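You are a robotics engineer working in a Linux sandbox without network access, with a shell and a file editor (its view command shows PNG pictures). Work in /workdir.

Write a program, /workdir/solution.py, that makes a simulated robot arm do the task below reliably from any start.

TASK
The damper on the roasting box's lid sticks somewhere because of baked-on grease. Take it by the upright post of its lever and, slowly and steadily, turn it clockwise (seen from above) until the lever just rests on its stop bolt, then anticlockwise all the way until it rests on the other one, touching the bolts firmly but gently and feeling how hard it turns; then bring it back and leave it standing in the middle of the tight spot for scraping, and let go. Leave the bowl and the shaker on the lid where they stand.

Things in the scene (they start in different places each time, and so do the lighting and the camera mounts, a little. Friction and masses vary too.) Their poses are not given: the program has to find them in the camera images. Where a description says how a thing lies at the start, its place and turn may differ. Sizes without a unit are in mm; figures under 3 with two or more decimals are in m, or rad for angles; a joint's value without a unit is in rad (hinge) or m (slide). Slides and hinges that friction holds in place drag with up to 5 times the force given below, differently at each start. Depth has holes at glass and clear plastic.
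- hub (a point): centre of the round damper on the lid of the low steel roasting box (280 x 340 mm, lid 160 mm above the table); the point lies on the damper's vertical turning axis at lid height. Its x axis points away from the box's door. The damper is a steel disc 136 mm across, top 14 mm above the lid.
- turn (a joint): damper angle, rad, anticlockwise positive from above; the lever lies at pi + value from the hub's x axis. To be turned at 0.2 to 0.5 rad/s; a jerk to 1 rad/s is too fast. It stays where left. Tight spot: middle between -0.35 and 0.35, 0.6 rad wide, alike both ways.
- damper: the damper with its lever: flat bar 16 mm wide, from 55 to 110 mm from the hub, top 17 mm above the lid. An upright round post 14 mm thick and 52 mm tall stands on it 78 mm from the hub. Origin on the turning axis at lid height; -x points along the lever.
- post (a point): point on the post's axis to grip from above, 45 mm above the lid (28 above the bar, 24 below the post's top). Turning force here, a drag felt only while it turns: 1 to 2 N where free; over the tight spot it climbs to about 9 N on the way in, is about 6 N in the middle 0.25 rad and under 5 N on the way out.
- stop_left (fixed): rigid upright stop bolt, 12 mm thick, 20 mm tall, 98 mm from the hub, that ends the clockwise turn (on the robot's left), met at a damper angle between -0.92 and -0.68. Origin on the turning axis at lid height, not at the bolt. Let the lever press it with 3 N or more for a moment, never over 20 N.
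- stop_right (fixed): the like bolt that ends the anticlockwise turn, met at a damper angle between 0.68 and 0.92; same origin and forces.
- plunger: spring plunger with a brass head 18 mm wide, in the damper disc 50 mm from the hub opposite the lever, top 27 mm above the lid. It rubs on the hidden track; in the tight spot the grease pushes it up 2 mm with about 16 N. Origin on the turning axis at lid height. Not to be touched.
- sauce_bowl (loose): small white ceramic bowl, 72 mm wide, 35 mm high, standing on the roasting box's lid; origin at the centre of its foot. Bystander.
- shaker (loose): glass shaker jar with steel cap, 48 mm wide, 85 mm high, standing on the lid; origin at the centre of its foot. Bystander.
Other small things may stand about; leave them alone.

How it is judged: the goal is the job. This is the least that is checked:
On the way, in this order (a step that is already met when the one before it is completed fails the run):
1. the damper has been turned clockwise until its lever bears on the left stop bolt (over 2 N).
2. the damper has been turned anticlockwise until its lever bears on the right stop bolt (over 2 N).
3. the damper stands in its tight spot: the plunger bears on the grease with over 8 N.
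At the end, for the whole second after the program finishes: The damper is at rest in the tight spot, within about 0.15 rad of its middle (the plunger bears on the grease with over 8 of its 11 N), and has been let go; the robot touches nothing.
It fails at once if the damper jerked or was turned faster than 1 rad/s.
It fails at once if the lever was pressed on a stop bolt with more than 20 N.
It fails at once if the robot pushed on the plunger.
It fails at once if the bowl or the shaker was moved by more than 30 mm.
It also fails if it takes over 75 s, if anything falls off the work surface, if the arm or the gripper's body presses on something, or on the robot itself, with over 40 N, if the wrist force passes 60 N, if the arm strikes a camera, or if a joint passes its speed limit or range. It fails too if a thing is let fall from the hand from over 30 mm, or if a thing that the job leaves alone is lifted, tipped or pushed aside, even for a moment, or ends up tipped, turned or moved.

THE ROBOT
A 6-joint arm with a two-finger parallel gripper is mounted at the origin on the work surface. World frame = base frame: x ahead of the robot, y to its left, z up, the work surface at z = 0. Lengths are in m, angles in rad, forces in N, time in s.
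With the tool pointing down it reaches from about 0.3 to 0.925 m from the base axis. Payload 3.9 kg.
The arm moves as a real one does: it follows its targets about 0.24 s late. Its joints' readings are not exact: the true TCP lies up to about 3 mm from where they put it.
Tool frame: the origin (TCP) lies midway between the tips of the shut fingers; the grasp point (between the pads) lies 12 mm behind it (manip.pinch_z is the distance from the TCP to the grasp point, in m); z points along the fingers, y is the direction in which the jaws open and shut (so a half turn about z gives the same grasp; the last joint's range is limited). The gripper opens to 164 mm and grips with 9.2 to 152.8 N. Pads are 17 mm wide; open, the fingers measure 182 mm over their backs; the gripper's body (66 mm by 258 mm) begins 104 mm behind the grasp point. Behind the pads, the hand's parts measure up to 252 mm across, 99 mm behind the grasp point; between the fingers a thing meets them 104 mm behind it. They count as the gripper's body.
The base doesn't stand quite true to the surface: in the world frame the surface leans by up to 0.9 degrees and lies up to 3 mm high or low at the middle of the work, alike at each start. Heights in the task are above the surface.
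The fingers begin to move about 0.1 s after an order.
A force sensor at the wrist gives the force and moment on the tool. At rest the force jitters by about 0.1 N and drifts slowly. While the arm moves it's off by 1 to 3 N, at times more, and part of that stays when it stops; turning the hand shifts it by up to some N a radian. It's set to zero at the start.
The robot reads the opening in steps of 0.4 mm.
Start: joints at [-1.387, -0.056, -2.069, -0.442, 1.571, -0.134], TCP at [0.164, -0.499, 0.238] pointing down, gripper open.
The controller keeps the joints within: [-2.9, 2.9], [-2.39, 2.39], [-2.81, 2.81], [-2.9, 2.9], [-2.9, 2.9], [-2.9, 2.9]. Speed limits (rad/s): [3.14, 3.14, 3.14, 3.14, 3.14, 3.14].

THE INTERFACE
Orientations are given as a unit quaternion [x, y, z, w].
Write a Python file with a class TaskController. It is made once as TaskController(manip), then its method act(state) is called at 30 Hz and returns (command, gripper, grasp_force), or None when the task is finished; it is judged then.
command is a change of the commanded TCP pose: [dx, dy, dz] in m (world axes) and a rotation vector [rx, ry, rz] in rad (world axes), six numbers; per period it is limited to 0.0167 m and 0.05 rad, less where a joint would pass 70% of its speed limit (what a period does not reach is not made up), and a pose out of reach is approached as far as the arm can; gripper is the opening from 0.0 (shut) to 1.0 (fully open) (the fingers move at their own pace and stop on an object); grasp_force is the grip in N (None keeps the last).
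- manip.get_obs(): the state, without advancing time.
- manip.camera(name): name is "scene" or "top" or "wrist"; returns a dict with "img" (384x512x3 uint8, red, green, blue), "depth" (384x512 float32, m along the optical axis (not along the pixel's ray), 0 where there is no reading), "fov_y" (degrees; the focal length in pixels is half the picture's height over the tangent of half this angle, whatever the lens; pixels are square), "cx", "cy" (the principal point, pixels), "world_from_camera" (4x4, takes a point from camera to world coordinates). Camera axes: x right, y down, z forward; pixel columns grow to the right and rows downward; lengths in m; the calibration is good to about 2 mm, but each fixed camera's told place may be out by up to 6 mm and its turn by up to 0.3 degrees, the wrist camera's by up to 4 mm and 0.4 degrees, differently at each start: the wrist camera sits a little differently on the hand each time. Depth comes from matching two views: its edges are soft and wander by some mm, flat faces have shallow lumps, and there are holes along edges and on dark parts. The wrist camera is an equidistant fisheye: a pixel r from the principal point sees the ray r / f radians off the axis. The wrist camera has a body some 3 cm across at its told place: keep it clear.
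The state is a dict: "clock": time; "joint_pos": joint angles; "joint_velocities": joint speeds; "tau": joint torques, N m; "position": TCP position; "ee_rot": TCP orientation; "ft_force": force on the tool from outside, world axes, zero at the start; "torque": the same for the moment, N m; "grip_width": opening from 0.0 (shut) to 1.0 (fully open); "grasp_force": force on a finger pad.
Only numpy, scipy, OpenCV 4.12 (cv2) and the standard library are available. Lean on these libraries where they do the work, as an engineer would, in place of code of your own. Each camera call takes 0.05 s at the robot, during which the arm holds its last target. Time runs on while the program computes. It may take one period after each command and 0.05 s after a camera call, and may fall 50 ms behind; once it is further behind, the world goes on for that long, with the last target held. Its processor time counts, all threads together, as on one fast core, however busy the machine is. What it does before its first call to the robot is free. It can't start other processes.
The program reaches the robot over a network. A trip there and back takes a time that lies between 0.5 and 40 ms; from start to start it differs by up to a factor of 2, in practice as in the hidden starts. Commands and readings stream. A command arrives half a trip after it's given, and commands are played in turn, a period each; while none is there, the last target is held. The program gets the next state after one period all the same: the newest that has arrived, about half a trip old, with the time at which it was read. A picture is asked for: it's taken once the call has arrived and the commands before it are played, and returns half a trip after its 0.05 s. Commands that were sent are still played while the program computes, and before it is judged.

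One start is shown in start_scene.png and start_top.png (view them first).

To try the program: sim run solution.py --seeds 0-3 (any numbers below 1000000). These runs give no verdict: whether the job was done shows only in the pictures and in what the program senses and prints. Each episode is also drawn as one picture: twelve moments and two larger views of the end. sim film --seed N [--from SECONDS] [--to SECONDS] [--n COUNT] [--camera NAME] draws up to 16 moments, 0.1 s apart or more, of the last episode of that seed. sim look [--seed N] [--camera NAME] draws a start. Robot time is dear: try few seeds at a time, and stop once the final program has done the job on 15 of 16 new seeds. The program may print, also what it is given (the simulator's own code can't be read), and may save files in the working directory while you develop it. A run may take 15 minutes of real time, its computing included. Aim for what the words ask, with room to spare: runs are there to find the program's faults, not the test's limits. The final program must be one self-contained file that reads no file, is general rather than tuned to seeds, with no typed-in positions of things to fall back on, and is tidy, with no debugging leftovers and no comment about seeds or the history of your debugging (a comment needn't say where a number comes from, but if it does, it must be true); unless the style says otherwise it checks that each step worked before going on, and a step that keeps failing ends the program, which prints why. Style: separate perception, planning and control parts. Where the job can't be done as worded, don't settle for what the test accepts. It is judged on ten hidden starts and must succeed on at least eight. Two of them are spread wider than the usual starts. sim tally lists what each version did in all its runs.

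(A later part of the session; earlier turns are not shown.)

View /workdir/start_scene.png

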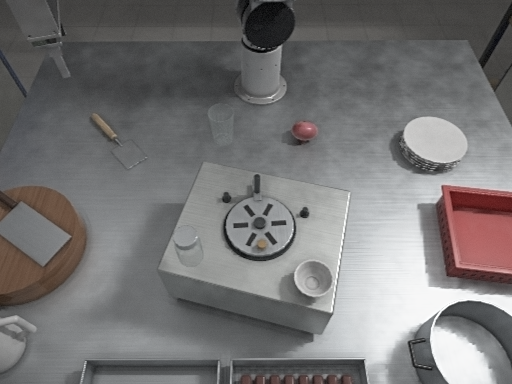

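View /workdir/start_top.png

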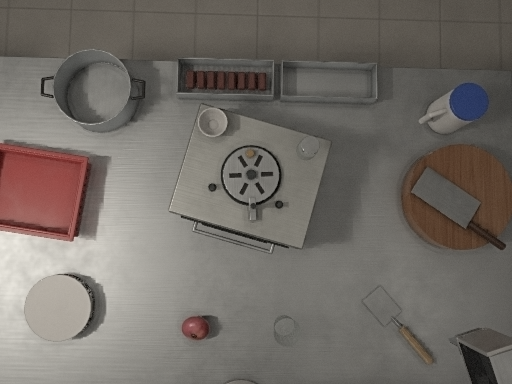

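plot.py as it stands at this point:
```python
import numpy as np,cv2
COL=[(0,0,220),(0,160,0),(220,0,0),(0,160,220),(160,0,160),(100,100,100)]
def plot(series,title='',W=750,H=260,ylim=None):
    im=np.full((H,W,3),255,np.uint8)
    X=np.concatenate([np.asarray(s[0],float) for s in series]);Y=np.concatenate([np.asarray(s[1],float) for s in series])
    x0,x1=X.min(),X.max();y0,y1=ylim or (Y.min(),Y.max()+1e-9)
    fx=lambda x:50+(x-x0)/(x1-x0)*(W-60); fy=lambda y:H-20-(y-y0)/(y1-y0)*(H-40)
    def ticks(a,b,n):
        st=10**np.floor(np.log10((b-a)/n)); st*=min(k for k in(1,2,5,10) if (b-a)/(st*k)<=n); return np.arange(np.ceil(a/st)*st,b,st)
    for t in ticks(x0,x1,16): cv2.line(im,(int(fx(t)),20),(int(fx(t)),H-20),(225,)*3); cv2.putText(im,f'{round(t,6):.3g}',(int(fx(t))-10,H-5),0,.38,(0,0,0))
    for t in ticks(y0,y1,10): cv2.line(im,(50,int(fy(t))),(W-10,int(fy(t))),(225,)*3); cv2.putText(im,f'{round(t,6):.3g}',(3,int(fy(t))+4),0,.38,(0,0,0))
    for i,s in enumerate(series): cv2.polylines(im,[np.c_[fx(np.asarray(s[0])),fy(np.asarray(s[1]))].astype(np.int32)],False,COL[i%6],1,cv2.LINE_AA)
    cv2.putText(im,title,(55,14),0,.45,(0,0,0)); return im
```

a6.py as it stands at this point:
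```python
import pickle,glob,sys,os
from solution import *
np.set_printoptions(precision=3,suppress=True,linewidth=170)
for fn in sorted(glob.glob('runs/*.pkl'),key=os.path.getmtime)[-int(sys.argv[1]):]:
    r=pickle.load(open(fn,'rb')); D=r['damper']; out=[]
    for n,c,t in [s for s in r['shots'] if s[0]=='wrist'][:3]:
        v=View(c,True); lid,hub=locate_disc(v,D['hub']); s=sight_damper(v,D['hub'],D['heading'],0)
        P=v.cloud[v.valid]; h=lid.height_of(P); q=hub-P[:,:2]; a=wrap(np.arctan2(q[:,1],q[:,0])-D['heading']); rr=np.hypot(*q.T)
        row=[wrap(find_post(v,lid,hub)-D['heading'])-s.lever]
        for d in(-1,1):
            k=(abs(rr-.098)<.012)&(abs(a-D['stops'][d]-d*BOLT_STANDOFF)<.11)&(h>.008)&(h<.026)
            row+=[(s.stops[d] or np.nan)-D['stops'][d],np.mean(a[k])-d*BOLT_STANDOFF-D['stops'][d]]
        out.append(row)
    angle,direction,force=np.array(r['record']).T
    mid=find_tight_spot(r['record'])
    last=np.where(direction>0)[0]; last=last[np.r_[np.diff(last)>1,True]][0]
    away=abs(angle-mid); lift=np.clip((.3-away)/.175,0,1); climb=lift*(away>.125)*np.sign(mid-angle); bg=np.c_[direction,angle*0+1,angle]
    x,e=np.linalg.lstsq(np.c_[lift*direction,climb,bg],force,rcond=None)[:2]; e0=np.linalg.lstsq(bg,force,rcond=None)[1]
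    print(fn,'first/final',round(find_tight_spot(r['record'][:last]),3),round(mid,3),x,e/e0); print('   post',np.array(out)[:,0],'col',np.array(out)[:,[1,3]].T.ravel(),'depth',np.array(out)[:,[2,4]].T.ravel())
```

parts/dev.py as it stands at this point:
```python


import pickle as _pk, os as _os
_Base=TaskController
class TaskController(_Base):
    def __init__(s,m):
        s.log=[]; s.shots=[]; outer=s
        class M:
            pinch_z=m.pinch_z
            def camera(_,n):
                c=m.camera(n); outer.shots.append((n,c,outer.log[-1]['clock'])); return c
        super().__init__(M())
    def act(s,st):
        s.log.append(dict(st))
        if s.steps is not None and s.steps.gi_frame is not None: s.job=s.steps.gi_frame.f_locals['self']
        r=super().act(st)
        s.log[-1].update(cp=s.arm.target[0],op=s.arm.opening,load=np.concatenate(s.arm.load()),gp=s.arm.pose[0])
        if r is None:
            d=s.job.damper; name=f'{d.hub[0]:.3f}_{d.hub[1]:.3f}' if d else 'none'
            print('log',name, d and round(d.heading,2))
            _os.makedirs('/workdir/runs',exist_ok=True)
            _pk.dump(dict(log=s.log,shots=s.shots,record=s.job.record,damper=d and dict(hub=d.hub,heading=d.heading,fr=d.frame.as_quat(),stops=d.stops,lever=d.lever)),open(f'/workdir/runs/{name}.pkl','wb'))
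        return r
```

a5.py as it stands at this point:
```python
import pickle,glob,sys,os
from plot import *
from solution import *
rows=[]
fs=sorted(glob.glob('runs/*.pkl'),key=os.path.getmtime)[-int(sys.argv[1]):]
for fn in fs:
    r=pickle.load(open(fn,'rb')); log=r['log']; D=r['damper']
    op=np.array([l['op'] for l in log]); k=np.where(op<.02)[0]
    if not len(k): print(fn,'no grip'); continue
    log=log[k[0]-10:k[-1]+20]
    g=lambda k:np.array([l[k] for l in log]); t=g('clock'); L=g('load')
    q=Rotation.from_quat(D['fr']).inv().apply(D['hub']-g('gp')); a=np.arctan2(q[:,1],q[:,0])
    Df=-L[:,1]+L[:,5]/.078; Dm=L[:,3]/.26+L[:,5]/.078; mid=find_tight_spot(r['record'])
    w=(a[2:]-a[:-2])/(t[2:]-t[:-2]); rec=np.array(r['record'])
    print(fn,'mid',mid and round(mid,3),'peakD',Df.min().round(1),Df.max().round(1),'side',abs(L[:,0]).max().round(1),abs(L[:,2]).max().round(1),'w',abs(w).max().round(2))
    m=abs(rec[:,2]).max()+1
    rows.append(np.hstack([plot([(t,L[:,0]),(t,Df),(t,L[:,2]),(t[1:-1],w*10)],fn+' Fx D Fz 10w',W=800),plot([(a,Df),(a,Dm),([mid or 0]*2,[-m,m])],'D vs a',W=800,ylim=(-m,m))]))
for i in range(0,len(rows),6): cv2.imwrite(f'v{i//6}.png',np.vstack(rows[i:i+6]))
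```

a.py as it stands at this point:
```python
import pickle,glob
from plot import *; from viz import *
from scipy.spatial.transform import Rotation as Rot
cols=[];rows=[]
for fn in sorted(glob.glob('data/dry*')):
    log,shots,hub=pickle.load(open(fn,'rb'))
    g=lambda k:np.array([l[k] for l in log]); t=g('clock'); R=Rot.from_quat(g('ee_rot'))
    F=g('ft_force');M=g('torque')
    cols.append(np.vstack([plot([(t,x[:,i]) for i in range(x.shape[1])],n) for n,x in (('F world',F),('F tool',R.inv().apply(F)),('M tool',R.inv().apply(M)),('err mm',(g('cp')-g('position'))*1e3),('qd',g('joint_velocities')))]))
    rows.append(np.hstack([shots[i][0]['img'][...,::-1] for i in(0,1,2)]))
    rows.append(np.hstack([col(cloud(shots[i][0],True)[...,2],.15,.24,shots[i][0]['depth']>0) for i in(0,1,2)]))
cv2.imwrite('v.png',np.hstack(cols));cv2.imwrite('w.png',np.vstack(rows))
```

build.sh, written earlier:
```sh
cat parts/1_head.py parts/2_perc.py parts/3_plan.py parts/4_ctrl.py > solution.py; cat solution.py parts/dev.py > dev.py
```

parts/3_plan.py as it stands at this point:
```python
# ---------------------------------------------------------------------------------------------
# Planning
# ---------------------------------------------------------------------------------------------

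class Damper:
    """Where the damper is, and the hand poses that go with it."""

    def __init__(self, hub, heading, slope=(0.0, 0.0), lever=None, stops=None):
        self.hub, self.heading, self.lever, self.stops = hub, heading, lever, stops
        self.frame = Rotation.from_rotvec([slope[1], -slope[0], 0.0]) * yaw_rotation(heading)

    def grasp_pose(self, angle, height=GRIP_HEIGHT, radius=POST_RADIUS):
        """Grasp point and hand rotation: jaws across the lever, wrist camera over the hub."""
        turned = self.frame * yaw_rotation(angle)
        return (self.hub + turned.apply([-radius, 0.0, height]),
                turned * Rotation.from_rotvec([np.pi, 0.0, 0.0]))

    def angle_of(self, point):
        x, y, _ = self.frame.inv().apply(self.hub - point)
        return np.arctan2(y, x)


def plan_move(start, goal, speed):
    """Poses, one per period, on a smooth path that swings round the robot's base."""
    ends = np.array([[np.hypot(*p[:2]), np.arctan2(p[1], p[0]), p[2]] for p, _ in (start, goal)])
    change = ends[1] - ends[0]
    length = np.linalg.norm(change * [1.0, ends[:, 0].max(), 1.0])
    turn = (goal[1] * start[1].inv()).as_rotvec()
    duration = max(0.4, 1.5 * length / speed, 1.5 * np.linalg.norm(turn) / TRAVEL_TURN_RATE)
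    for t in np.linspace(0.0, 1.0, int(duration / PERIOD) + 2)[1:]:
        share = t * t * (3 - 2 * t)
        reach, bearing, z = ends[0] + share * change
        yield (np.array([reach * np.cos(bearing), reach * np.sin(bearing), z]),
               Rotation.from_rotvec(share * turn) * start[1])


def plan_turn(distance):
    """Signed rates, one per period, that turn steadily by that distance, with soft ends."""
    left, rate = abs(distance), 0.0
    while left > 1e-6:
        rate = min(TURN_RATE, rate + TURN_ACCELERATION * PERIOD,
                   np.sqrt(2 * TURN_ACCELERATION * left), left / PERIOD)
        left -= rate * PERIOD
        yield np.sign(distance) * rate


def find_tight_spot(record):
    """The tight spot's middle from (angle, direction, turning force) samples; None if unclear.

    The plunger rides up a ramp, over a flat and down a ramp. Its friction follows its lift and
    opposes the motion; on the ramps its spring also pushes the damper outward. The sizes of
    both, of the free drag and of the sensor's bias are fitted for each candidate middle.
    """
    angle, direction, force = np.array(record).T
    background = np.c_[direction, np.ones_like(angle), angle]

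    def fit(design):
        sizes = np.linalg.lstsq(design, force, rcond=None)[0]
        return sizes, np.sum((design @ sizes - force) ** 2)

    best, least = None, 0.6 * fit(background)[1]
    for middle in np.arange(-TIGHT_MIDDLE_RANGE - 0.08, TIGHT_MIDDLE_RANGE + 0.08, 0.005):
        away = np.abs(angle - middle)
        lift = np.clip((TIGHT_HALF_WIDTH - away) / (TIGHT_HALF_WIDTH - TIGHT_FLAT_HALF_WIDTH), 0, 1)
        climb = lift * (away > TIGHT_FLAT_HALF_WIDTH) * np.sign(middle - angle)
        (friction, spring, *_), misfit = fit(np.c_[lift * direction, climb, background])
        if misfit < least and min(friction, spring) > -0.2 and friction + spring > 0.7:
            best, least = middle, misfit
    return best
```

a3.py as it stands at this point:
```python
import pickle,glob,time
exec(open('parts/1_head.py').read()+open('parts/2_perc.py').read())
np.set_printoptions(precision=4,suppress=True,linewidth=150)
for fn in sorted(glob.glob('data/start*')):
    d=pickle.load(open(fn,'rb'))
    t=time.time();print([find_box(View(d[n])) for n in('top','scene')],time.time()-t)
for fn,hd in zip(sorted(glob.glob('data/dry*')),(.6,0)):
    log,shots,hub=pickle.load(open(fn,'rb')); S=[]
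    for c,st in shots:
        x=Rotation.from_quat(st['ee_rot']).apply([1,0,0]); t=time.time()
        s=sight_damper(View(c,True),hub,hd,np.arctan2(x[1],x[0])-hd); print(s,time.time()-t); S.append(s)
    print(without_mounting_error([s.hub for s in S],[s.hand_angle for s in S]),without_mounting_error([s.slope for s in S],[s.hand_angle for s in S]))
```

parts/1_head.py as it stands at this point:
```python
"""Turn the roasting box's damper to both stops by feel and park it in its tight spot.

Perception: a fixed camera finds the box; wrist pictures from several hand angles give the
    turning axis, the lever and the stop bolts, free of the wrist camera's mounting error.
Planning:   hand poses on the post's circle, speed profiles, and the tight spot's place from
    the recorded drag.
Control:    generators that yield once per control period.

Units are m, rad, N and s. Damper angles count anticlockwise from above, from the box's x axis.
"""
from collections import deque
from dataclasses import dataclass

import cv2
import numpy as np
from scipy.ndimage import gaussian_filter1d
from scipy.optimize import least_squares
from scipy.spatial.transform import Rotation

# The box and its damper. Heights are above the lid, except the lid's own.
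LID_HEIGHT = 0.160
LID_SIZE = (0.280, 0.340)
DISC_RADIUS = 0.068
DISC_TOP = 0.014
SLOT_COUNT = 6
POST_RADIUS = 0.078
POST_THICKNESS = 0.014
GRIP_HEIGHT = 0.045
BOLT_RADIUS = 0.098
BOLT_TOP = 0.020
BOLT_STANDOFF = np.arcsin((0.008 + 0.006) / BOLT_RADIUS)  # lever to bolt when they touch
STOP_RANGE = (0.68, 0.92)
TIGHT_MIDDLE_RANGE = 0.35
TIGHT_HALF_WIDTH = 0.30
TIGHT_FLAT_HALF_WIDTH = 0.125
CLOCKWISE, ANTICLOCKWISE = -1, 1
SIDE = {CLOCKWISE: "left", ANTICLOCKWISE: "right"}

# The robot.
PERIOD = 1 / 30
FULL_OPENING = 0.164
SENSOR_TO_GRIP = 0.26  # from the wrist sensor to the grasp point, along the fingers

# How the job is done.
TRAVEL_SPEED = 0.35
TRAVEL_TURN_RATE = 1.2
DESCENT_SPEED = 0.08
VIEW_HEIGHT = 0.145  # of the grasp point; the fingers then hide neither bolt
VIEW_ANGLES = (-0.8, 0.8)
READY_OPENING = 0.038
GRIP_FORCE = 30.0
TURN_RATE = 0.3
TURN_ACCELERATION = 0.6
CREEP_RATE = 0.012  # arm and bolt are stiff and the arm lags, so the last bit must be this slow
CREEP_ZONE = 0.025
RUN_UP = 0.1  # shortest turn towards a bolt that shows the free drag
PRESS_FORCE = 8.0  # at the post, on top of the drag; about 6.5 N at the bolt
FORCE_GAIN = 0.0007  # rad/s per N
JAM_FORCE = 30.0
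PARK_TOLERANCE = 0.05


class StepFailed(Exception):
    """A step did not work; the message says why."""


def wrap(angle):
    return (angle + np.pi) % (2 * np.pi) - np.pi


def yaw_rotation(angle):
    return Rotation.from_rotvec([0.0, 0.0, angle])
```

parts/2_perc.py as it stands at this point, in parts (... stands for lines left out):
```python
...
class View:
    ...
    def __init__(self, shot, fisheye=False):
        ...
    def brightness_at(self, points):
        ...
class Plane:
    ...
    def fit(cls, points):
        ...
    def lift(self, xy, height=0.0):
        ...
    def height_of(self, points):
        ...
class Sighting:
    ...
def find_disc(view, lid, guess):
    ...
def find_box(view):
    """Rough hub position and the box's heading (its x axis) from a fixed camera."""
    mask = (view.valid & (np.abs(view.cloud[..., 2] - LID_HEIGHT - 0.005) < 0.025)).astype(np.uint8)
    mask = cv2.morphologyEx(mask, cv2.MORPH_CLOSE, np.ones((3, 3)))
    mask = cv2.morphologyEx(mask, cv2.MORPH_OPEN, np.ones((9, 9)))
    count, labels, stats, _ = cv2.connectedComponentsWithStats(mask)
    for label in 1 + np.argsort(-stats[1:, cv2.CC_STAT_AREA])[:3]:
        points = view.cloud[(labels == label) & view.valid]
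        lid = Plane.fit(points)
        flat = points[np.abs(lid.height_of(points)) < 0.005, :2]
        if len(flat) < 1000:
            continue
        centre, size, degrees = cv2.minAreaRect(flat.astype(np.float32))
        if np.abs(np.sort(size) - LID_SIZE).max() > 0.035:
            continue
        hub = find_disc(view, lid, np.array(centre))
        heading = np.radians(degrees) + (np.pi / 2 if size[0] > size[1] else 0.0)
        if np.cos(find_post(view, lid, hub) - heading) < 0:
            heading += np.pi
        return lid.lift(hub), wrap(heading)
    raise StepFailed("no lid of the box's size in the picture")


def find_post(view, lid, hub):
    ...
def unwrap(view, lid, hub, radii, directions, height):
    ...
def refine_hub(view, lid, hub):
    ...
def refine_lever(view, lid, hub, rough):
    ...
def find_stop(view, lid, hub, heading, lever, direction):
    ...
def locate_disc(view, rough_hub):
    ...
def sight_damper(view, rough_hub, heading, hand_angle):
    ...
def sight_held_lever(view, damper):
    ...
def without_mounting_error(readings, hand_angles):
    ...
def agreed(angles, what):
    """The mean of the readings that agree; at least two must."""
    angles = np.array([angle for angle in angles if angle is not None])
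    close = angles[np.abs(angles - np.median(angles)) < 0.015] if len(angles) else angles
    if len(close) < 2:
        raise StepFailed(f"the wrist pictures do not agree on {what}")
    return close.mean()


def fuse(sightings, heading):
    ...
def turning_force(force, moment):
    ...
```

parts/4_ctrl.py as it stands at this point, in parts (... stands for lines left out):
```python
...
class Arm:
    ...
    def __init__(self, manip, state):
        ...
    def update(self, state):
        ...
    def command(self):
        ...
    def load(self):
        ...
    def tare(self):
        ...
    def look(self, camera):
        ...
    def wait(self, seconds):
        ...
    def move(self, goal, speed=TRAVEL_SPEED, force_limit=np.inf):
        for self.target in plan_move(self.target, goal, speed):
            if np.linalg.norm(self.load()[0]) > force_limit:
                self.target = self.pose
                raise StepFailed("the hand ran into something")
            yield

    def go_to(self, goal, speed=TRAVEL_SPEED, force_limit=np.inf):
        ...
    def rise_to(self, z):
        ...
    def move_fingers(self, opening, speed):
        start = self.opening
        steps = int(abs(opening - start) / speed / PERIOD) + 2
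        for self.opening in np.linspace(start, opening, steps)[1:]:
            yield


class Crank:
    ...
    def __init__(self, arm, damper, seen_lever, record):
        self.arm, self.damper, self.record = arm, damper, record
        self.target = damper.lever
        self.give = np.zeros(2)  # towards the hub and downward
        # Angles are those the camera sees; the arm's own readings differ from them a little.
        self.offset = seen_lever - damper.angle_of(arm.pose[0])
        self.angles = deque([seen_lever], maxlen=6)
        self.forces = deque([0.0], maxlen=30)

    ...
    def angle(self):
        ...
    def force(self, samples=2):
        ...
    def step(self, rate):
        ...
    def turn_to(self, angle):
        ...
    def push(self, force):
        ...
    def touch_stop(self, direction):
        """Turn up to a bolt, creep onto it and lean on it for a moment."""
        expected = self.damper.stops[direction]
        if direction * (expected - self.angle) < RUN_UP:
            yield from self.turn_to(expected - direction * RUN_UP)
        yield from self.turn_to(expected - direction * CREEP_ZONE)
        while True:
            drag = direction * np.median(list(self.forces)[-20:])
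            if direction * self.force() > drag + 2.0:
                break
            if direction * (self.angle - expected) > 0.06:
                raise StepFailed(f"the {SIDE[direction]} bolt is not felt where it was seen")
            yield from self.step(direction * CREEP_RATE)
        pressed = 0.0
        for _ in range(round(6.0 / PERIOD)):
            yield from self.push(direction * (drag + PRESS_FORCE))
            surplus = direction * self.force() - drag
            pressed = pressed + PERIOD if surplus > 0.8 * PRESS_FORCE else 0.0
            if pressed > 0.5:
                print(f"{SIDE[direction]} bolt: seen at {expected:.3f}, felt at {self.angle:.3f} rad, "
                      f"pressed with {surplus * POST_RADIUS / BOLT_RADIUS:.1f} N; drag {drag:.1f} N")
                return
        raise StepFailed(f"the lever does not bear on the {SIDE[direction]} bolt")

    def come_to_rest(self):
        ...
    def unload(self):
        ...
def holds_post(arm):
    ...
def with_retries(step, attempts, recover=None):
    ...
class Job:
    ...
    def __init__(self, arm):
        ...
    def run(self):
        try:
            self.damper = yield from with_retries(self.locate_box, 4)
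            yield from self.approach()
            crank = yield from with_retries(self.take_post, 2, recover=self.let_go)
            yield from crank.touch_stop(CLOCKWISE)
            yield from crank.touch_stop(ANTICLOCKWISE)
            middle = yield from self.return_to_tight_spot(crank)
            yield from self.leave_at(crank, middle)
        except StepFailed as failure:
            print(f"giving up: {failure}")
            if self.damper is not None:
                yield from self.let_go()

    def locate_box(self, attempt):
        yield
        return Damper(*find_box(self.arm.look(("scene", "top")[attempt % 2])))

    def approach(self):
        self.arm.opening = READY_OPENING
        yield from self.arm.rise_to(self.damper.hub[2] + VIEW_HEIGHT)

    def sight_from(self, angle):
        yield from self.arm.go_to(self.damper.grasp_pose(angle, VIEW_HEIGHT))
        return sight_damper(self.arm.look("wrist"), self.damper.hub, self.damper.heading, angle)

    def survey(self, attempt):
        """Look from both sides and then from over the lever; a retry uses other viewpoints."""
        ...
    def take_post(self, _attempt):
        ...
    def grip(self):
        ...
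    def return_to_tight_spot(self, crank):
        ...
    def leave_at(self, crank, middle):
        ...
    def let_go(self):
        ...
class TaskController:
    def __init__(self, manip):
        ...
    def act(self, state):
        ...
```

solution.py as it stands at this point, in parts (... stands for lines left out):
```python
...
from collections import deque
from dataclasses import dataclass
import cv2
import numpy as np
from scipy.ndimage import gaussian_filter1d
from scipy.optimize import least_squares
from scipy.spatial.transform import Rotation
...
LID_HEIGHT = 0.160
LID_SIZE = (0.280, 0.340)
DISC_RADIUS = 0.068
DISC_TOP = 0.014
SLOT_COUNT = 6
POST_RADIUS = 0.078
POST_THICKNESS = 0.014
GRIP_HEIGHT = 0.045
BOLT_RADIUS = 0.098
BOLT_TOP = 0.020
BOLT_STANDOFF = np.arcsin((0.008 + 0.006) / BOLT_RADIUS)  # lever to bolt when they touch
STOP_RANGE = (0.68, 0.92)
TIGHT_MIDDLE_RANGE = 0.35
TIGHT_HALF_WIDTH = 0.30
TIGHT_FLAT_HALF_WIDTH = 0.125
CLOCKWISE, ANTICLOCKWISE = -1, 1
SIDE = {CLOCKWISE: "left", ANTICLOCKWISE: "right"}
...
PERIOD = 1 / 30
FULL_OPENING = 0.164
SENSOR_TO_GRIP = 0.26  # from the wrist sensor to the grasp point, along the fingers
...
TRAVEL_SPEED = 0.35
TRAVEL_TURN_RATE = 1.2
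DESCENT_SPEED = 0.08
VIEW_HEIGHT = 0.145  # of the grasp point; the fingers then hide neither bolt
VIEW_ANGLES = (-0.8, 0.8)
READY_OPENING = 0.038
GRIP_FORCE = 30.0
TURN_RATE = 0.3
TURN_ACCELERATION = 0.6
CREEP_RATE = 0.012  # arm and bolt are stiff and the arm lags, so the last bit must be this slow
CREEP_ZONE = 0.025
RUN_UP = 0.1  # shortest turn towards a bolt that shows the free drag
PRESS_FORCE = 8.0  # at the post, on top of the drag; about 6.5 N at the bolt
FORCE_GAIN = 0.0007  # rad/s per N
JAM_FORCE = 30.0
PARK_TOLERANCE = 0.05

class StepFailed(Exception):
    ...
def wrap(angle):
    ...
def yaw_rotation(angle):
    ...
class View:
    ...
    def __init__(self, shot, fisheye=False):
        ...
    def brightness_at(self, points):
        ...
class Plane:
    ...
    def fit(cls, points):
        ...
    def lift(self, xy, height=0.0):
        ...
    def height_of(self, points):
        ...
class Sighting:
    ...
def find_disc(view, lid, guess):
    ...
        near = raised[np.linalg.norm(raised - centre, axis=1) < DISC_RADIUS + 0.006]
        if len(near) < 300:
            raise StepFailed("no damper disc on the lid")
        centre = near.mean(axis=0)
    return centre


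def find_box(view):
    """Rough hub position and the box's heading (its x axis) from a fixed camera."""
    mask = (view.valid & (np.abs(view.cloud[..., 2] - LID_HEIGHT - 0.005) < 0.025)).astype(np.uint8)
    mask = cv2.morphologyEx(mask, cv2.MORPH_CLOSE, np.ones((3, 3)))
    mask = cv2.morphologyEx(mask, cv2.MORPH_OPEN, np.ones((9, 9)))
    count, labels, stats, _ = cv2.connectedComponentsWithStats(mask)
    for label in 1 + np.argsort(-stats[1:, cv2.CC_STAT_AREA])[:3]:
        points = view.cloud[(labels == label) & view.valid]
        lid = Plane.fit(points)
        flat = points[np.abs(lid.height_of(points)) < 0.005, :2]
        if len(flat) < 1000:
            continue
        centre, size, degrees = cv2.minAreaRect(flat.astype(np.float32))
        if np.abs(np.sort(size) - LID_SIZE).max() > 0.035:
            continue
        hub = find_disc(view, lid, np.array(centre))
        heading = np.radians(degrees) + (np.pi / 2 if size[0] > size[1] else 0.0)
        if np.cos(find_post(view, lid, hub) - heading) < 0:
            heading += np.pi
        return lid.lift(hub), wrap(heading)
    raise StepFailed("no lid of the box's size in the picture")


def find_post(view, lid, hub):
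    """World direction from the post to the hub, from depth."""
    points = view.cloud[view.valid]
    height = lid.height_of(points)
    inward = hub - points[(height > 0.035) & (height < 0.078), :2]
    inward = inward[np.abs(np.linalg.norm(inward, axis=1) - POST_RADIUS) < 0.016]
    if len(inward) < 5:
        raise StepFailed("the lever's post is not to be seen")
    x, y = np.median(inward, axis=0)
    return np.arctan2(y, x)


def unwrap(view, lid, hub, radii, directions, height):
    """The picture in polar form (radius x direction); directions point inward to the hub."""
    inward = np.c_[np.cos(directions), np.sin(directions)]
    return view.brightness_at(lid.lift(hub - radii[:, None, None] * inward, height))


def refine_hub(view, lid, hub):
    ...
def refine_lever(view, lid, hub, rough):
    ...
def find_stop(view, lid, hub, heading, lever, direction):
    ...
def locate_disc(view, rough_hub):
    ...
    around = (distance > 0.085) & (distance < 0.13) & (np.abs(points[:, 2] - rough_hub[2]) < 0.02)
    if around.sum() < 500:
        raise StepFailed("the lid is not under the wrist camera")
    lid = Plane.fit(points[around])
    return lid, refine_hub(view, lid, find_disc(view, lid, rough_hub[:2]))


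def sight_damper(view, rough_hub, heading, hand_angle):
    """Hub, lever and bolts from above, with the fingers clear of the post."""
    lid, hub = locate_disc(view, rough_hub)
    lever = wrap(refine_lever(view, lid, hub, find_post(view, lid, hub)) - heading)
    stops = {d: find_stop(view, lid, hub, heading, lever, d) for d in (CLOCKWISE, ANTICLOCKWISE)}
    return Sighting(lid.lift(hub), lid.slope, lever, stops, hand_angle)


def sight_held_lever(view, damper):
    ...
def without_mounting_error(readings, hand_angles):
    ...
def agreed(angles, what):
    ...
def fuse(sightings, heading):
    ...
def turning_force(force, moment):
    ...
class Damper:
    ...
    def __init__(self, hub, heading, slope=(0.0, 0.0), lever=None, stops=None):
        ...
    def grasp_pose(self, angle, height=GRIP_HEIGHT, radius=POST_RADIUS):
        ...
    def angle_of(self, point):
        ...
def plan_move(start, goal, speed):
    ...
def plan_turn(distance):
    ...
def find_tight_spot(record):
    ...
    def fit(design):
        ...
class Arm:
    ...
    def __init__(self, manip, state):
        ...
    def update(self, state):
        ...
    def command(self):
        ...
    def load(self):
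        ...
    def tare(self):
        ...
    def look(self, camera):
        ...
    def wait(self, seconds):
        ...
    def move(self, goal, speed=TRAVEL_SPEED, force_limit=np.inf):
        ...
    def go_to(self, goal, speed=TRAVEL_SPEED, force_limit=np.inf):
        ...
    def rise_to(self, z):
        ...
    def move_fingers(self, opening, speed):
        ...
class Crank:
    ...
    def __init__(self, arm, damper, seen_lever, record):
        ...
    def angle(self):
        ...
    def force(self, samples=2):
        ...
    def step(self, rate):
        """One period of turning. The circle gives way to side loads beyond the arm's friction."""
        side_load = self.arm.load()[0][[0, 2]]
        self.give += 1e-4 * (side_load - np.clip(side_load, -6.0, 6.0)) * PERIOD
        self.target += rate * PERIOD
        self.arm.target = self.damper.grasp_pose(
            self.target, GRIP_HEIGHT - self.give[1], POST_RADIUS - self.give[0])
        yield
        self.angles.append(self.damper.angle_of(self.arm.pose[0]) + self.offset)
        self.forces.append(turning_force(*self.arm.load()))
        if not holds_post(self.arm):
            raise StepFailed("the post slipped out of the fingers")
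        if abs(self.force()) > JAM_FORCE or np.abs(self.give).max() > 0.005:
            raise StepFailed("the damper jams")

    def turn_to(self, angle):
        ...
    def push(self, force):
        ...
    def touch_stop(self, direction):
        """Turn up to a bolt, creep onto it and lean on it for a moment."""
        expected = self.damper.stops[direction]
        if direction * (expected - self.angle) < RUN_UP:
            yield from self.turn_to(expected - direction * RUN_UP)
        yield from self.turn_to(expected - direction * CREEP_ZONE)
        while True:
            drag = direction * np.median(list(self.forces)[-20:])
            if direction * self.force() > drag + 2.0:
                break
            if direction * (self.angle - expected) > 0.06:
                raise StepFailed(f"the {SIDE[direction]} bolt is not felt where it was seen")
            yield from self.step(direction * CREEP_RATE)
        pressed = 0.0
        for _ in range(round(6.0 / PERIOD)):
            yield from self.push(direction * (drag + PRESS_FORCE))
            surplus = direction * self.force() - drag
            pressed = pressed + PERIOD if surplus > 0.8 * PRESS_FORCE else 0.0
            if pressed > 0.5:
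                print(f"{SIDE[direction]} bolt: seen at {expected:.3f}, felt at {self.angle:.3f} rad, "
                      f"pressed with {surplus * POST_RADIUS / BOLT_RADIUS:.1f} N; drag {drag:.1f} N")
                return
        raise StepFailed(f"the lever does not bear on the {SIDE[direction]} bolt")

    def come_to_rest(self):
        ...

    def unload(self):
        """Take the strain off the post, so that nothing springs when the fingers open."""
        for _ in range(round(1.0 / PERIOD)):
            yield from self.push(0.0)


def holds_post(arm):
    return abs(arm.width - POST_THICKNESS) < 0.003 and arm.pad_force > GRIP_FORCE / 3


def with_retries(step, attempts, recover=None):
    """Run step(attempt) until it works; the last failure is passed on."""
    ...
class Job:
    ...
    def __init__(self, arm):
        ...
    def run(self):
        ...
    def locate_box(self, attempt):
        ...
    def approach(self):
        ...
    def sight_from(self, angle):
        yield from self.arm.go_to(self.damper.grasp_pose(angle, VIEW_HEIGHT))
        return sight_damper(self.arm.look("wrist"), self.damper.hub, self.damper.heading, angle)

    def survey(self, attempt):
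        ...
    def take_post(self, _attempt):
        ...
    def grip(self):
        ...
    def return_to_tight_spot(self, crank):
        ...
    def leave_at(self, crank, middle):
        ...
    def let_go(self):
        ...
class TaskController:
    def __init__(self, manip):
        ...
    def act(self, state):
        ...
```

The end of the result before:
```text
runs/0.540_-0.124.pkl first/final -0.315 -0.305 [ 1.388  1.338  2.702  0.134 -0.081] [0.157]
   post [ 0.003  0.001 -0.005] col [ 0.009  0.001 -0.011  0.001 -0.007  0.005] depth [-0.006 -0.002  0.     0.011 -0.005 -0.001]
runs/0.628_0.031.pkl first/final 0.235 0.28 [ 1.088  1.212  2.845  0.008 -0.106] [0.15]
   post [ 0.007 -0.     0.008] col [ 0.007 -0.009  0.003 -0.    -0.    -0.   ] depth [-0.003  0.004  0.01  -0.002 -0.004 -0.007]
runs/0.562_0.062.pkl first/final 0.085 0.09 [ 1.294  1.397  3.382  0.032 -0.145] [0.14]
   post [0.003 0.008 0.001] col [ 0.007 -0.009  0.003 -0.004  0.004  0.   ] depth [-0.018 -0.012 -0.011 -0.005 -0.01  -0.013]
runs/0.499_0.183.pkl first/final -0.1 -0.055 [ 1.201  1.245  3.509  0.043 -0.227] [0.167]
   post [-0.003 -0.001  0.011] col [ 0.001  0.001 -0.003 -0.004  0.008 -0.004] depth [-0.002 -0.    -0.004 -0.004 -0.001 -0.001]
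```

```bash
cd /workdir; cat > a7.py <<'E'
import pickle,glob,sys,os
from solution import *; from plot import *
S=[]
for fn in sorted(glob.glob('runs/*.pkl'),key=os.path.getmtime)[-int(sys.argv[1]):]:
    r=pickle.load(open(fn,'rb')); a,d,f=np.array(r['record']).T; mid=find_tight_spot(r['record'])
    for seg in np.split(np.arange(len(a)),np.where(np.diff(d)!=0)[0]+1):
        s=d[seg]*(a[seg]-mid); y=d[seg]*f[seg]; k=abs(s)<.5; free=abs(s)>.33
        if k.sum()>5 and free.sum()>5: S.append((s[k],y[k]-np.median(y[free]),d[seg][0]))
cv2.imwrite('v.png',np.vstack([plot([s[:2] for s in S if s[2]==d],str(d),W=1200,H=400) for d in(1,-1)]))
E
python3 a7.py 4
```

View /workdir/v.png

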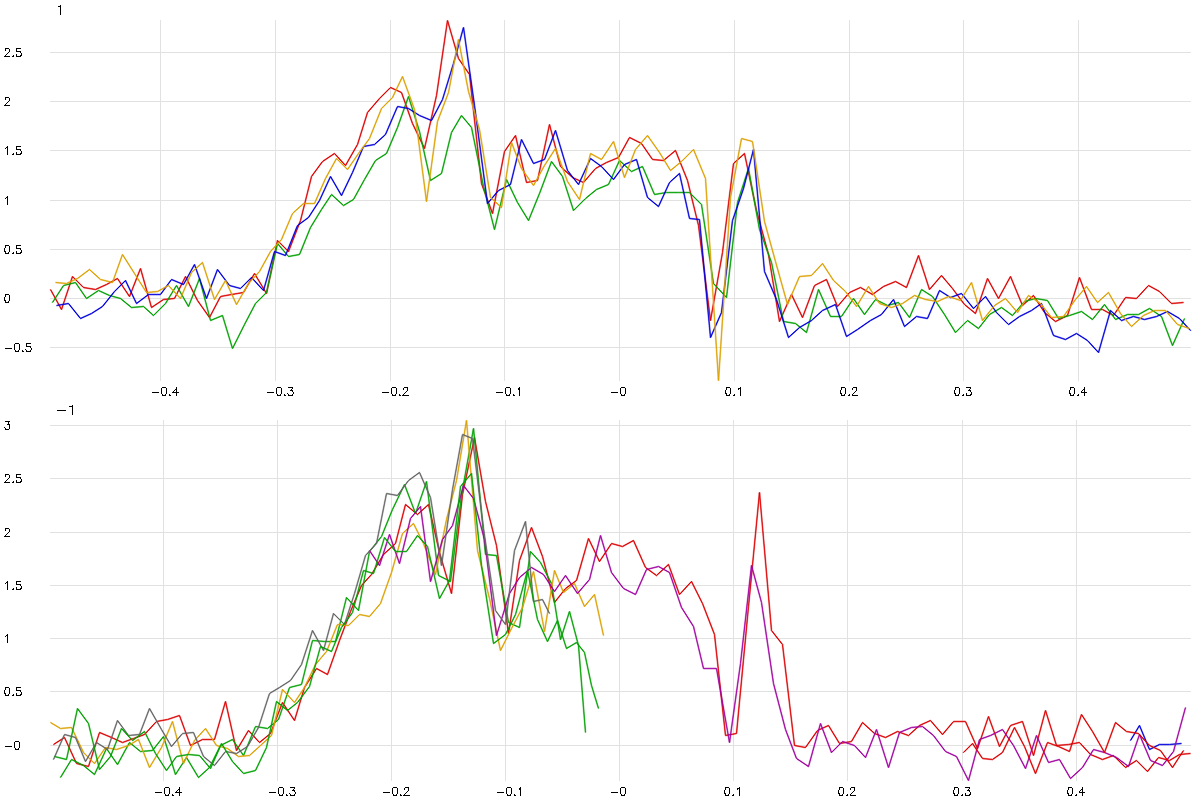

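```bash
cd /workdir; python3 - <<'E'
def sub(p,*pairs):
    s=open(p).read()
    for a,b in pairs:
        assert s.count(a)==1,a
        s=s.replace(a,b)
    open(p,'w').write(s)
sub('parts/3_plan.py',("""        climb = lift * (away > TIGHT_FLAT_HALF_WIDTH) * np.sign(middle - angle)
""","""        on_ramp = np.clip(0.5 + (away - TIGHT_FLAT_HALF_WIDTH) / TIGHT_CORNER_WIDTH, 0, 1)
        climb = lift * on_ramp * np.sign(middle - angle)
"""))
sub('parts/1_head.py',("TIGHT_FLAT_HALF_WIDTH = 0.125\n","TIGHT_FLAT_HALF_WIDTH = 0.125\nTIGHT_CORNER_WIDTH = 0.10  # the drag is uneven where ramp and flat meet, so the model blends there\n"),
 ("FORCE_GAIN = 0.0007","FORCE_GAIN = 0.0009"))
sub('parts/2_perc.py',("< 0.015] if","< 0.02] if"),("count, labels, stats, _ =","_, labels, stats, _ ="))
sub('parts/4_ctrl.py',
("""        for self.target in plan_move(self.target, goal, speed):
            if np.linalg.norm(self.load()[0]) > force_limit:
                self.target = self.pose
                raise StepFailed("the hand ran into something")
""","""        for pose in plan_move(self.target, goal, speed):
            if np.linalg.norm(self.load()[0]) > force_limit:
                self.target = self.pose
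                raise StepFailed("the hand ran into something")
            self.target = pose
"""),
("""        start = self.opening
        steps = int(abs(opening - start) / speed / PERIOD) + 2
        for self.opening in np.linspace(start, opening, steps)[1:]:
""","""        steps = int(abs(opening - self.opening) / speed / PERIOD) + 2
        for width in np.linspace(self.opening, opening, steps)[1:]:
            self.opening = width
"""),
("self.forces = deque([0.0], maxlen=30)","self.forces = deque([0.0], maxlen=20)"),
("""        while True:
            drag = direction * np.median(list(self.forces)[-20:])
            if direction * self.force() > drag + 2.0:
                break
            if direction * (self.angle - expected) > 0.06:
                raise StepFailed(f"the {SIDE[direction]} bolt is not felt where it was seen")
            yield from self.step(direction * CREEP_RATE)
        pressed = 0.0
""","""        drag = yield from self.creep_to_contact(direction, expected)
        yield from self.lean_on_bolt(direction, drag)

    def creep_to_contact(self, direction, expected):
        \"\"\"Creep until the force rises above the drag; returns the drag.\"\"\"
        drag = np.inf
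        while direction * (self.angle - expected) < 0.06:
            drag = min(drag, direction * np.median(self.forces))
            if direction * self.force() > drag + CONTACT_FORCE:
                return drag
            yield from self.step(direction * CREEP_RATE)
        raise StepFailed(f"the {SIDE[direction]} bolt is not felt where it was seen")

    def lean_on_bolt(self, direction, drag):
        pressed = 0.0
"""),
("surplus > 0.8 * PRESS_FORCE","surplus > 0.75 * PRESS_FORCE"),
("""                print(f"{SIDE[direction]} bolt: seen at {expected:.3f}, felt at {self.angle:.3f} rad, "
                      f"pressed with {surplus * POST_RADIUS / BOLT_RADIUS:.1f} N; drag {drag:.1f} N")
""","""                print(f"{SIDE[direction]} bolt: seen at {self.damper.stops[direction]:.3f} rad, "
                      f"felt at {self.angle:.3f} rad, drag {drag:.1f} N, "
                      f"pressed with {surplus * POST_RADIUS / BOLT_RADIUS:.1f} N")
"""),
("""            yield from self.approach()
""","""            self.arm.opening = READY_OPENING
            yield from self.arm.rise_to(self.damper.hub[2] + VIEW_HEIGHT)
"""),
("""    def approach(self):
        self.arm.opening = READY_OPENING
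        yield from self.arm.rise_to(self.damper.hub[2] + VIEW_HEIGHT)

""",""),
("""    def locate_box(self, attempt):
""","""    def locate_box(self, attempt):
        \"\"\"A first rough model, from the two fixed cameras in turn.\"\"\"
"""),
)
sub('parts/1_head.py',("PRESS_FORCE =","CONTACT_FORCE = 2.0\nPRESS_FORCE ="))
E
sh build.sh; python3 a6.py 4 | grep first; sim run dev.py --seeds 10-15 | grep -v drawn; python3 a5.py 6;  python3 a6.py 6
```

View /workdir/v0.png

```text
runs/0.540_-0.124.pkl first/final -0.32 -0.31 [ 1.39   1.357  2.703  0.125 -0.068] [0.158]
runs/0.628_0.031.pkl first/final 0.26 0.275 [ 1.116  1.149  2.845  0.008 -0.108] [0.159]
runs/0.562_0.062.pkl first/final 0.08 0.09 [ 1.294  1.397  3.382  0.032 -0.145] [0.14]
runs/0.499_0.183.pkl first/final -0.08 -0.06 [ 1.181  1.209  3.51   0.039 -0.226] [0.17]
seed 10: ran (36.98 s, 0.57 s of it while the program computed)
  peaks (forces smoothed over 0.04 s; joint_speed as a share of its limit): {'wrist_N': 24.51, 'joint_speed': 0.42}
  printed:
    left bolt: seen at -0.835 rad, felt at -0.831 rad, drag 1.3 N, pressed with 5.4 N
    right bolt: seen at 0.917 rad, felt at 0.905 rad, drag 1.4 N, pressed with 6.1 N
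    tight spot felt at 0.255 rad, damper left at 0.243 rad
    log 0.564_0.015 -0.41
seed 11: ran (40.43 s, 0.63 s of it while the program computed)
  peaks (forces smoothed over 0.04 s; joint_speed as a share of its limit): {'wrist_N': 17.99, 'joint_speed': 0.42}
  printed:
    left bolt: seen at -0.803 rad, felt at -0.796 rad, drag 2.9 N, pressed with 7.3 N
    right bolt: seen at 0.867 rad, felt at 0.868 rad, drag 3.0 N, pressed with 5.6 N
    tight spot felt at -0.255 rad, damper left at -0.258 rad
    log 0.508_-0.102 -0.73
seed 12: ran (41.97 s, 0.51 s of it while the program computed)
  peaks (forces smoothed over 0.04 s; joint_speed as a share of its limit): {'wrist_N': 19.68, 'joint_speed': 0.42}
  printed:
    left bolt: seen at -0.771 rad, felt at -0.782 rad, drag 3.3 N, pressed with 6.7 N
    right bolt: seen at 0.796 rad, felt at 0.800 rad, drag 3.5 N, pressed with 7.2 N
    tight spot felt at -0.255 rad, damper left at -0.237 rad
    log 0.496_0.213 0.38
seed 13: ran (42.12 s, 1.03 s of it while the program computed)
  peaks (forces smoothed over 0.04 s; joint_speed as a share of its limit): {'wrist_N': 25.25, 'joint_speed': 0.42}
  printed:
    left bolt: seen at -0.773 rad, felt at -0.780 rad, drag 0.4 N, pressed with 5.4 N
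    right bolt: seen at 0.784 rad, felt at 0.785 rad, drag 1.2 N, pressed with 7.5 N
    tight spot felt at -0.140 rad, damper left at -0.126 rad
    log 0.553_0.119 0.36
seed 14: ran (38.84 s, 0.24 s of it while the program computed)
  peaks (forces smoothed over 0.04 s; joint_speed as a share of its limit): {'wrist_N': 21.02, 'joint_speed': 0.43}
  printed:
    left bolt: seen at -0.895 rad, felt at -0.897 rad, drag 2.3 N, pressed with 6.9 N
    right bolt: seen at 0.800 rad, felt at 0.810 rad, drag 2.3 N, pressed with 7.4 N
    tight spot felt at 0.160 rad, damper left at 0.174 rad
    log 0.499_-0.102 -0.27
seed 15: ran (41.78 s, 0.07 s of it while the program computed)
  peaks (forces smoothed over 0.04 s; joint_speed as a share of its limit): {'wrist_N': 22.21, 'joint_speed': 0.41}
  printed:
    left bolt: seen at -0.797 rad, felt at -0.803 rad, drag 3.4 N, pressed with 6.1 N
    right bolt: seen at 0.729 rad, felt at 0.731 rad, drag 3.5 N, pressed with 5.2 N
    tight spot felt at -0.145 rad, damper left at -0.141 rad
    log 0.589_-0.008 -0.54
6 run
runs/0.564_0.015.pkl mid 0.255 peakD -8.9 9.2 side 20.0 15.1 w 0.31
runs/0.553_0.119.pkl mid -0.14 peakD -7.1 10.6 side 20.1 17.0 w 0.33
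runs/0.496_0.213.pkl mid -0.255 peakD -12.3 12.6 side 18.8 13.7 w 0.32
runs/0.508_-0.102.pkl mid -0.255 peakD -12.2 10.2 side 11.8 14.5 w 0.32
runs/0.499_-0.102.pkl mid 0.16 peakD -11.9 11.8 side 16.0 15.9 w 0.32
runs/0.589_-0.008.pkl mid -0.145 peakD -11.6 10.8 side 17.0 16.2 w 0.32
runs/0.564_0.015.pkl first/final 0.225 0.255 [ 1.187  1.456  1.996  0.16  -0.251] [0.216]
   post [0.006 0.006 0.01 ] col [ 0.003 -0.001 -0.001  0.003  0.003 -0.005] depth [-0.005  0.005  0.002  0.    -0.015 -0.019]
runs/0.553_0.119.pkl first/final -0.15 -0.14 [ 1.475  1.52   1.922  0.377 -0.61 ] [0.177]
   post [0.006 0.004 0.004] col [ 0.001 -0.003  0.001  0.     0.     0.   ] depth [-0.009 -0.006 -0.011 -0.004 -0.012 -0.01 ]
runs/0.496_0.213.pkl first/final -0.27 -0.255 [ 1.387  1.261  4.05   0.037 -0.006] [0.227]
   post [0.014 0.009 0.006] col [ 0.003 -0.001 -0.001 -0.004  0.004 -0.   ] depth [-0.014 -0.009 -0.014 -0.003 -0.001 -0.002]
runs/0.508_-0.102.pkl first/final -0.265 -0.255 [ 1.433  1.363  3.621  0.001 -0.114] [0.17]
   post [ 0.014  0.005 -0.008] col [ 0.007 -0.005 -0.001  0.001 -0.003  0.001] depth [ 0.004  0.009  0.008  0.007  0.002 -0.01 ]
runs/0.499_-0.102.pkl first/final 0.145 0.16 [ 1.121  1.263  2.954  0.087 -0.057] [0.191]
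   post [ 0.004 -0.001 -0.006] col [ 0.007 -0.005 -0.001  0.008 -0.012  0.004] depth [-0.017 -0.007  0.001  0.015  0.003  0.002]
runs/0.589_-0.008.pkl first/final -0.15 -0.145 [ 1.455  1.349  4.306  0.157 -0.267] [0.168]
   post [0.006 0.012 0.014] col [-0.003  0.001  0.001 -0.001 -0.001  0.003] depth [-0.014 -0.007 -0.005  0.006 -0.003  0.002]
```

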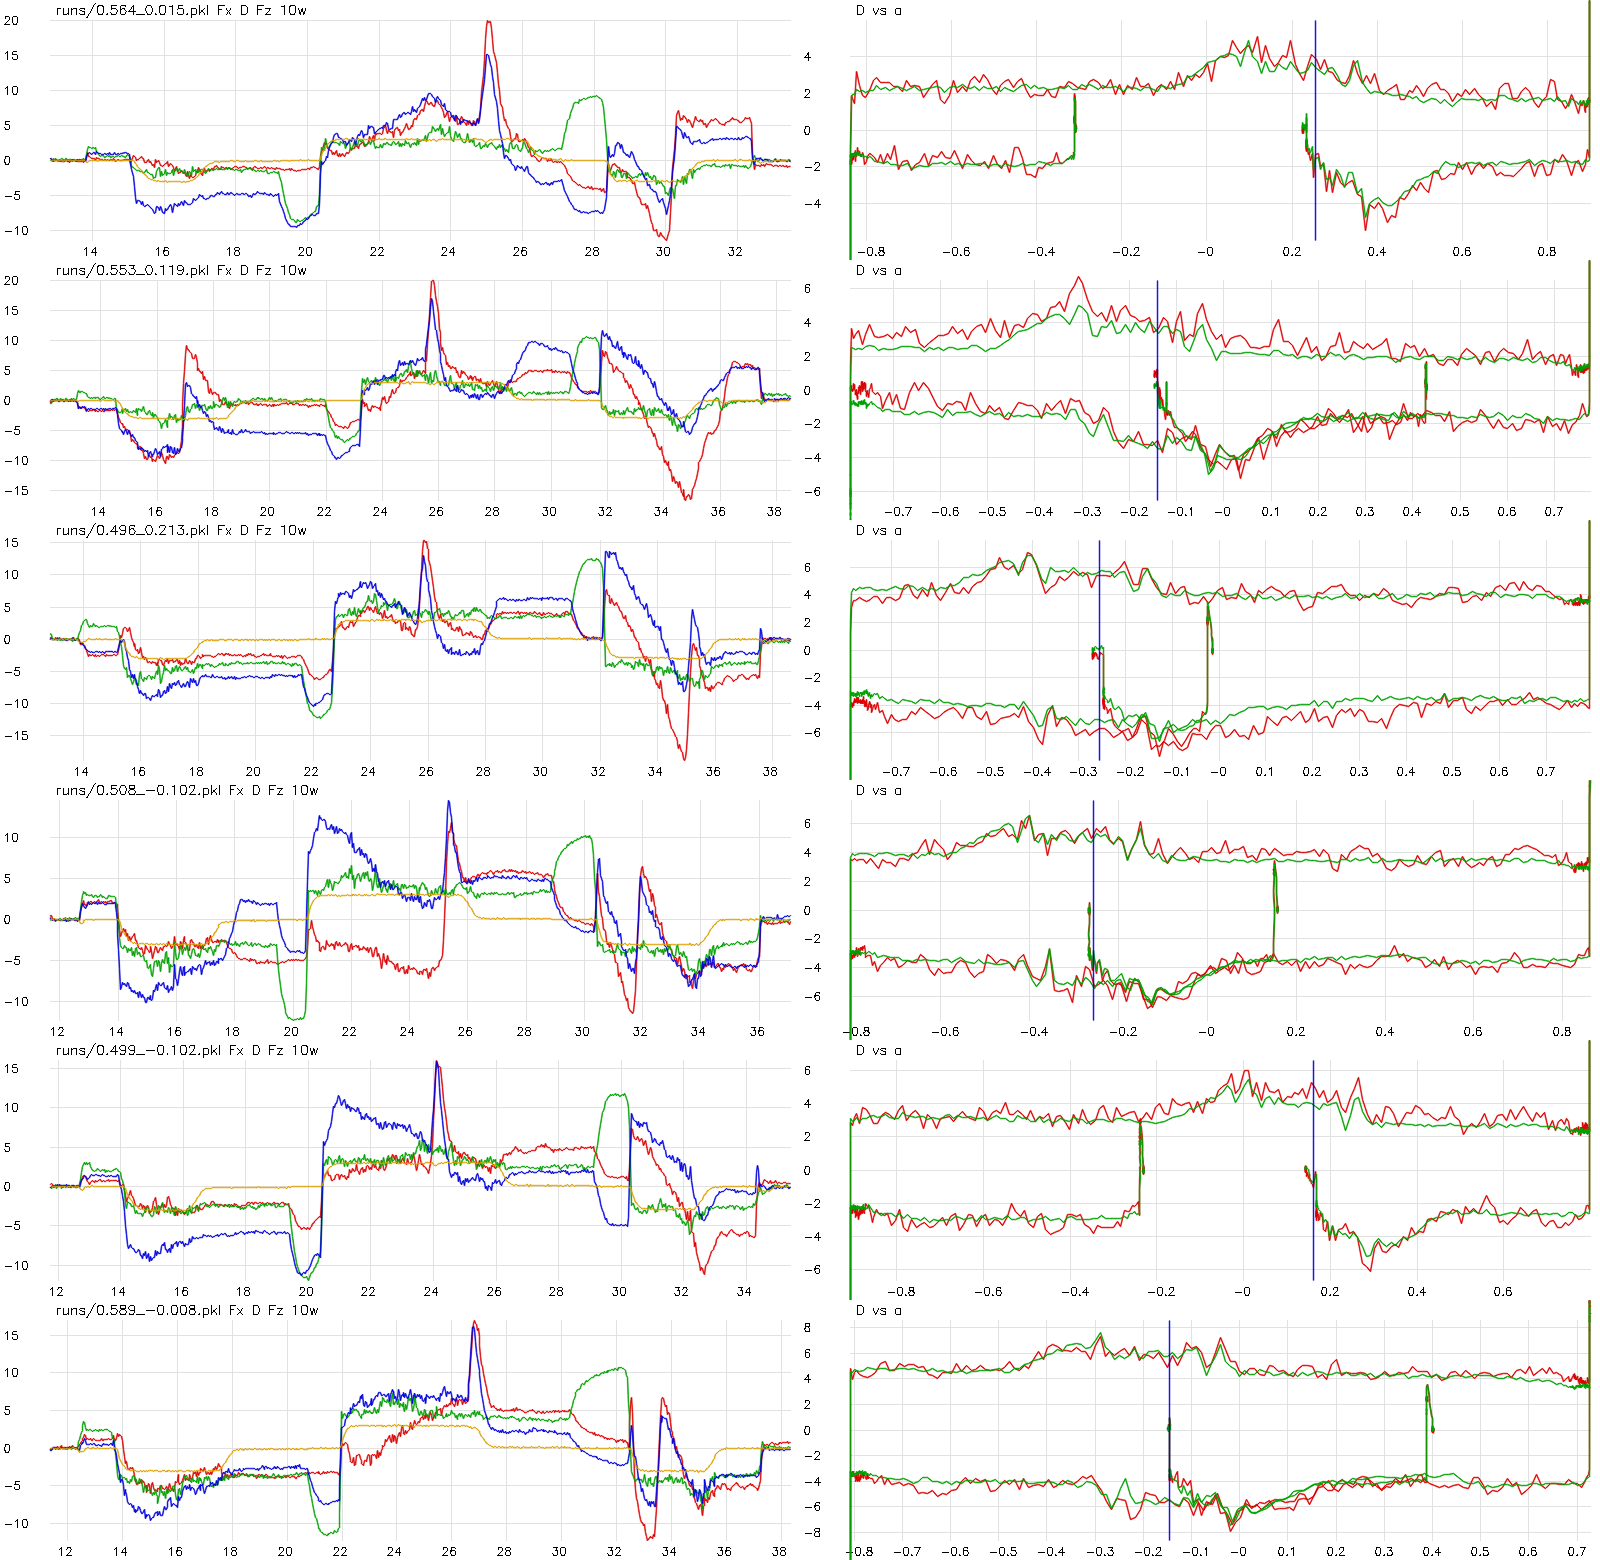

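```bash
cd /workdir; python3 - <<'E'
def sub(p,*pairs):
    s=open(p).read()
    for a,b in pairs:
        assert s.count(a)==1,a
        s=s.replace(a,b)
    open(p,'w').write(s)
s=open('parts/2_perc.py').read()
i=s.index('def find_box'); j=s.index('def find_post'); k=s.index('def unwrap')
box='''def broad_regions(mask, width):
    """The mask's three largest regions, without parts narrower than `width` pixels."""
    mask = cv2.morphologyEx(mask.astype(np.uint8), cv2.MORPH_CLOSE, np.ones((3, 3)))
    mask = cv2.morphologyEx(mask, cv2.MORPH_OPEN, np.ones((width, width)))
    _, labels, stats, _ = cv2.connectedComponentsWithStats(mask)
    largest = 1 + np.argsort(-stats[1:, cv2.CC_STAT_AREA])[:3]
    return [labels == label for label in largest if stats[label, cv2.CC_STAT_AREA] > 1000]


def find_box(view):
    """Rough hub position and the box's heading (its x axis) from a fixed camera."""
    lid_high = view.valid & (np.abs(view.cloud[..., 2] - (LID_HEIGHT + DISC_TOP / 2)) < 0.027)
    for region in broad_regions(lid_high, 9):
        lid = Plane.fit(view.cloud[region & view.valid])
        flat = region & view.valid & (np.abs(lid.height_of(view.cloud)) < 0.006)
        for face in broad_regions(flat, 7):
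            centre, size, degrees = cv2.minAreaRect(view.cloud[face & flat, :2].astype(np.float32))
            if np.abs(np.sort(size) - LID_SIZE).max() > 0.035:
                continue
            hub = find_disc(view, lid, np.array(centre))
            heading = np.radians(degrees) + (np.pi / 2 if size[0] > size[1] else 0.0)
            if np.cos(find_post(view, lid, hub) - heading) < 0:
                heading += np.pi
            return lid.lift(hub), wrap(heading)
    raise StepFailed("no lid of the box's size in the picture")


'''
open('parts/2_perc.py','w').write(s[:i]+s[j:k]+box+s[k:])
sub('parts/1_head.py',("CREEP_ZONE = 0.025","CREEP_ZONE = 0.03"))
sub('parts/4_ctrl.py',
("        pressed = 0.0\n        for","        \"\"\"Build up the pressing force and hold it for half a second.\"\"\"\n        pressed = peak = 0.0\n        for"),
("            pressed = pressed + PERIOD if","            peak = max(peak, surplus)\n            pressed = pressed + PERIOD if"),
("pressed with {surplus *","pressed with up to {peak *"))
E
sh build.sh; cat > a8.py <<'E'
import pickle,glob
from solution import *
np.set_printoptions(precision=3,suppress=True)
for fn in sorted(glob.glob('data/start*')):
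    d=pickle.load(open(fn,'rb')); a,b=[find_box(View(d[n])) for n in('top','scene')]; print(a[0]-b[0],round(a[1]-b[1],3))
for fn in glob.glob('runs/*'):
    r=pickle.load(open(fn,'rb')); D=r['damper']; h,hd=find_box(View(r['shots'][0][1])); print(h-D['hub'],round(hd,3),round(hd-D['heading'],3))
E
python3 a8.py
cat solution.py > fault.py; cat >> fault.py <<'E'

def _once(name, fake, nth=1):
    real=globals()[name]; n=[0]
    def f(*a):
        n[0]+=1
        return fake(real,*a) if n[0]==nth else real(*a)
    globals()[name]=f
def _boom(real,*a): raise StepFailed("injected")
def _off(real,*a):
    s=real(*a); s.lever+=0.055; return s
_once('find_box',_boom); _once('holds_post',lambda r,*a:False); _once('find_tight_spot',lambda r,*a:None); _once('sight_damper',_off,7)
E
sim run fault.py --seeds 20
```

```text
[0.002 0.001 0.009] 0.014
[-0.01   0.006  0.002] 0.023
[-0.004  0.002  0.003] 0.01
[-0.003 -0.001  0.006] -0.023
[-0.007 -0.001 -0.003] 0.004
[-0.004  0.001 -0.008] -0.007
[-0.009  0.001 -0.001] -0.013
[-0.007 -0.003  0.002] 0.001
[-0.003  0.003 -0.001] -0.645 -0.006
[-0.001  0.002 -0.006] -0.539 -0.003
[-0.     0.    -0.002] -0.019 0.0
[ 0.002  0.    -0.007] 0.585 -0.008
[ 0.004 -0.002 -0.011] 0.372 -0.004
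[ 0.003  0.005 -0.002] -0.263 0.003
[ 0.    -0.003  0.001] -0.728 0.003
[0.003 0.004 0.003] -0.41 0.002
[-0.    -0.001 -0.005] 0.027 -0.004
[-0.002 -0.002 -0.006] 0.361 0.001
seed 20: ran (69.44 s, 0.26 s of it while the program computed)
  peaks (forces smoothed over 0.04 s; joint_speed as a share of its limit): {'wrist_N': 28.09, 'joint_speed': 0.41}
  printed:
    trying again: injected
    trying again: the fingers did not close on the post
    left bolt: seen at -0.723 rad, felt at -0.723 rad, drag 1.9 N, pressed with up to 5.1 N
    right bolt: seen at 0.800 rad, felt at 0.798 rad, drag 1.8 N, pressed with up to 7.2 N
    the tight spot is unclear; feeling along the way back too
    tight spot felt at 0.280 rad, damper left at 0.357 rad
    tight spot felt at 0.280 rad, damper left at 0.287 rad
seed 20 drawn, picture: /workdir/pics/film_23_20.png
1 run
```

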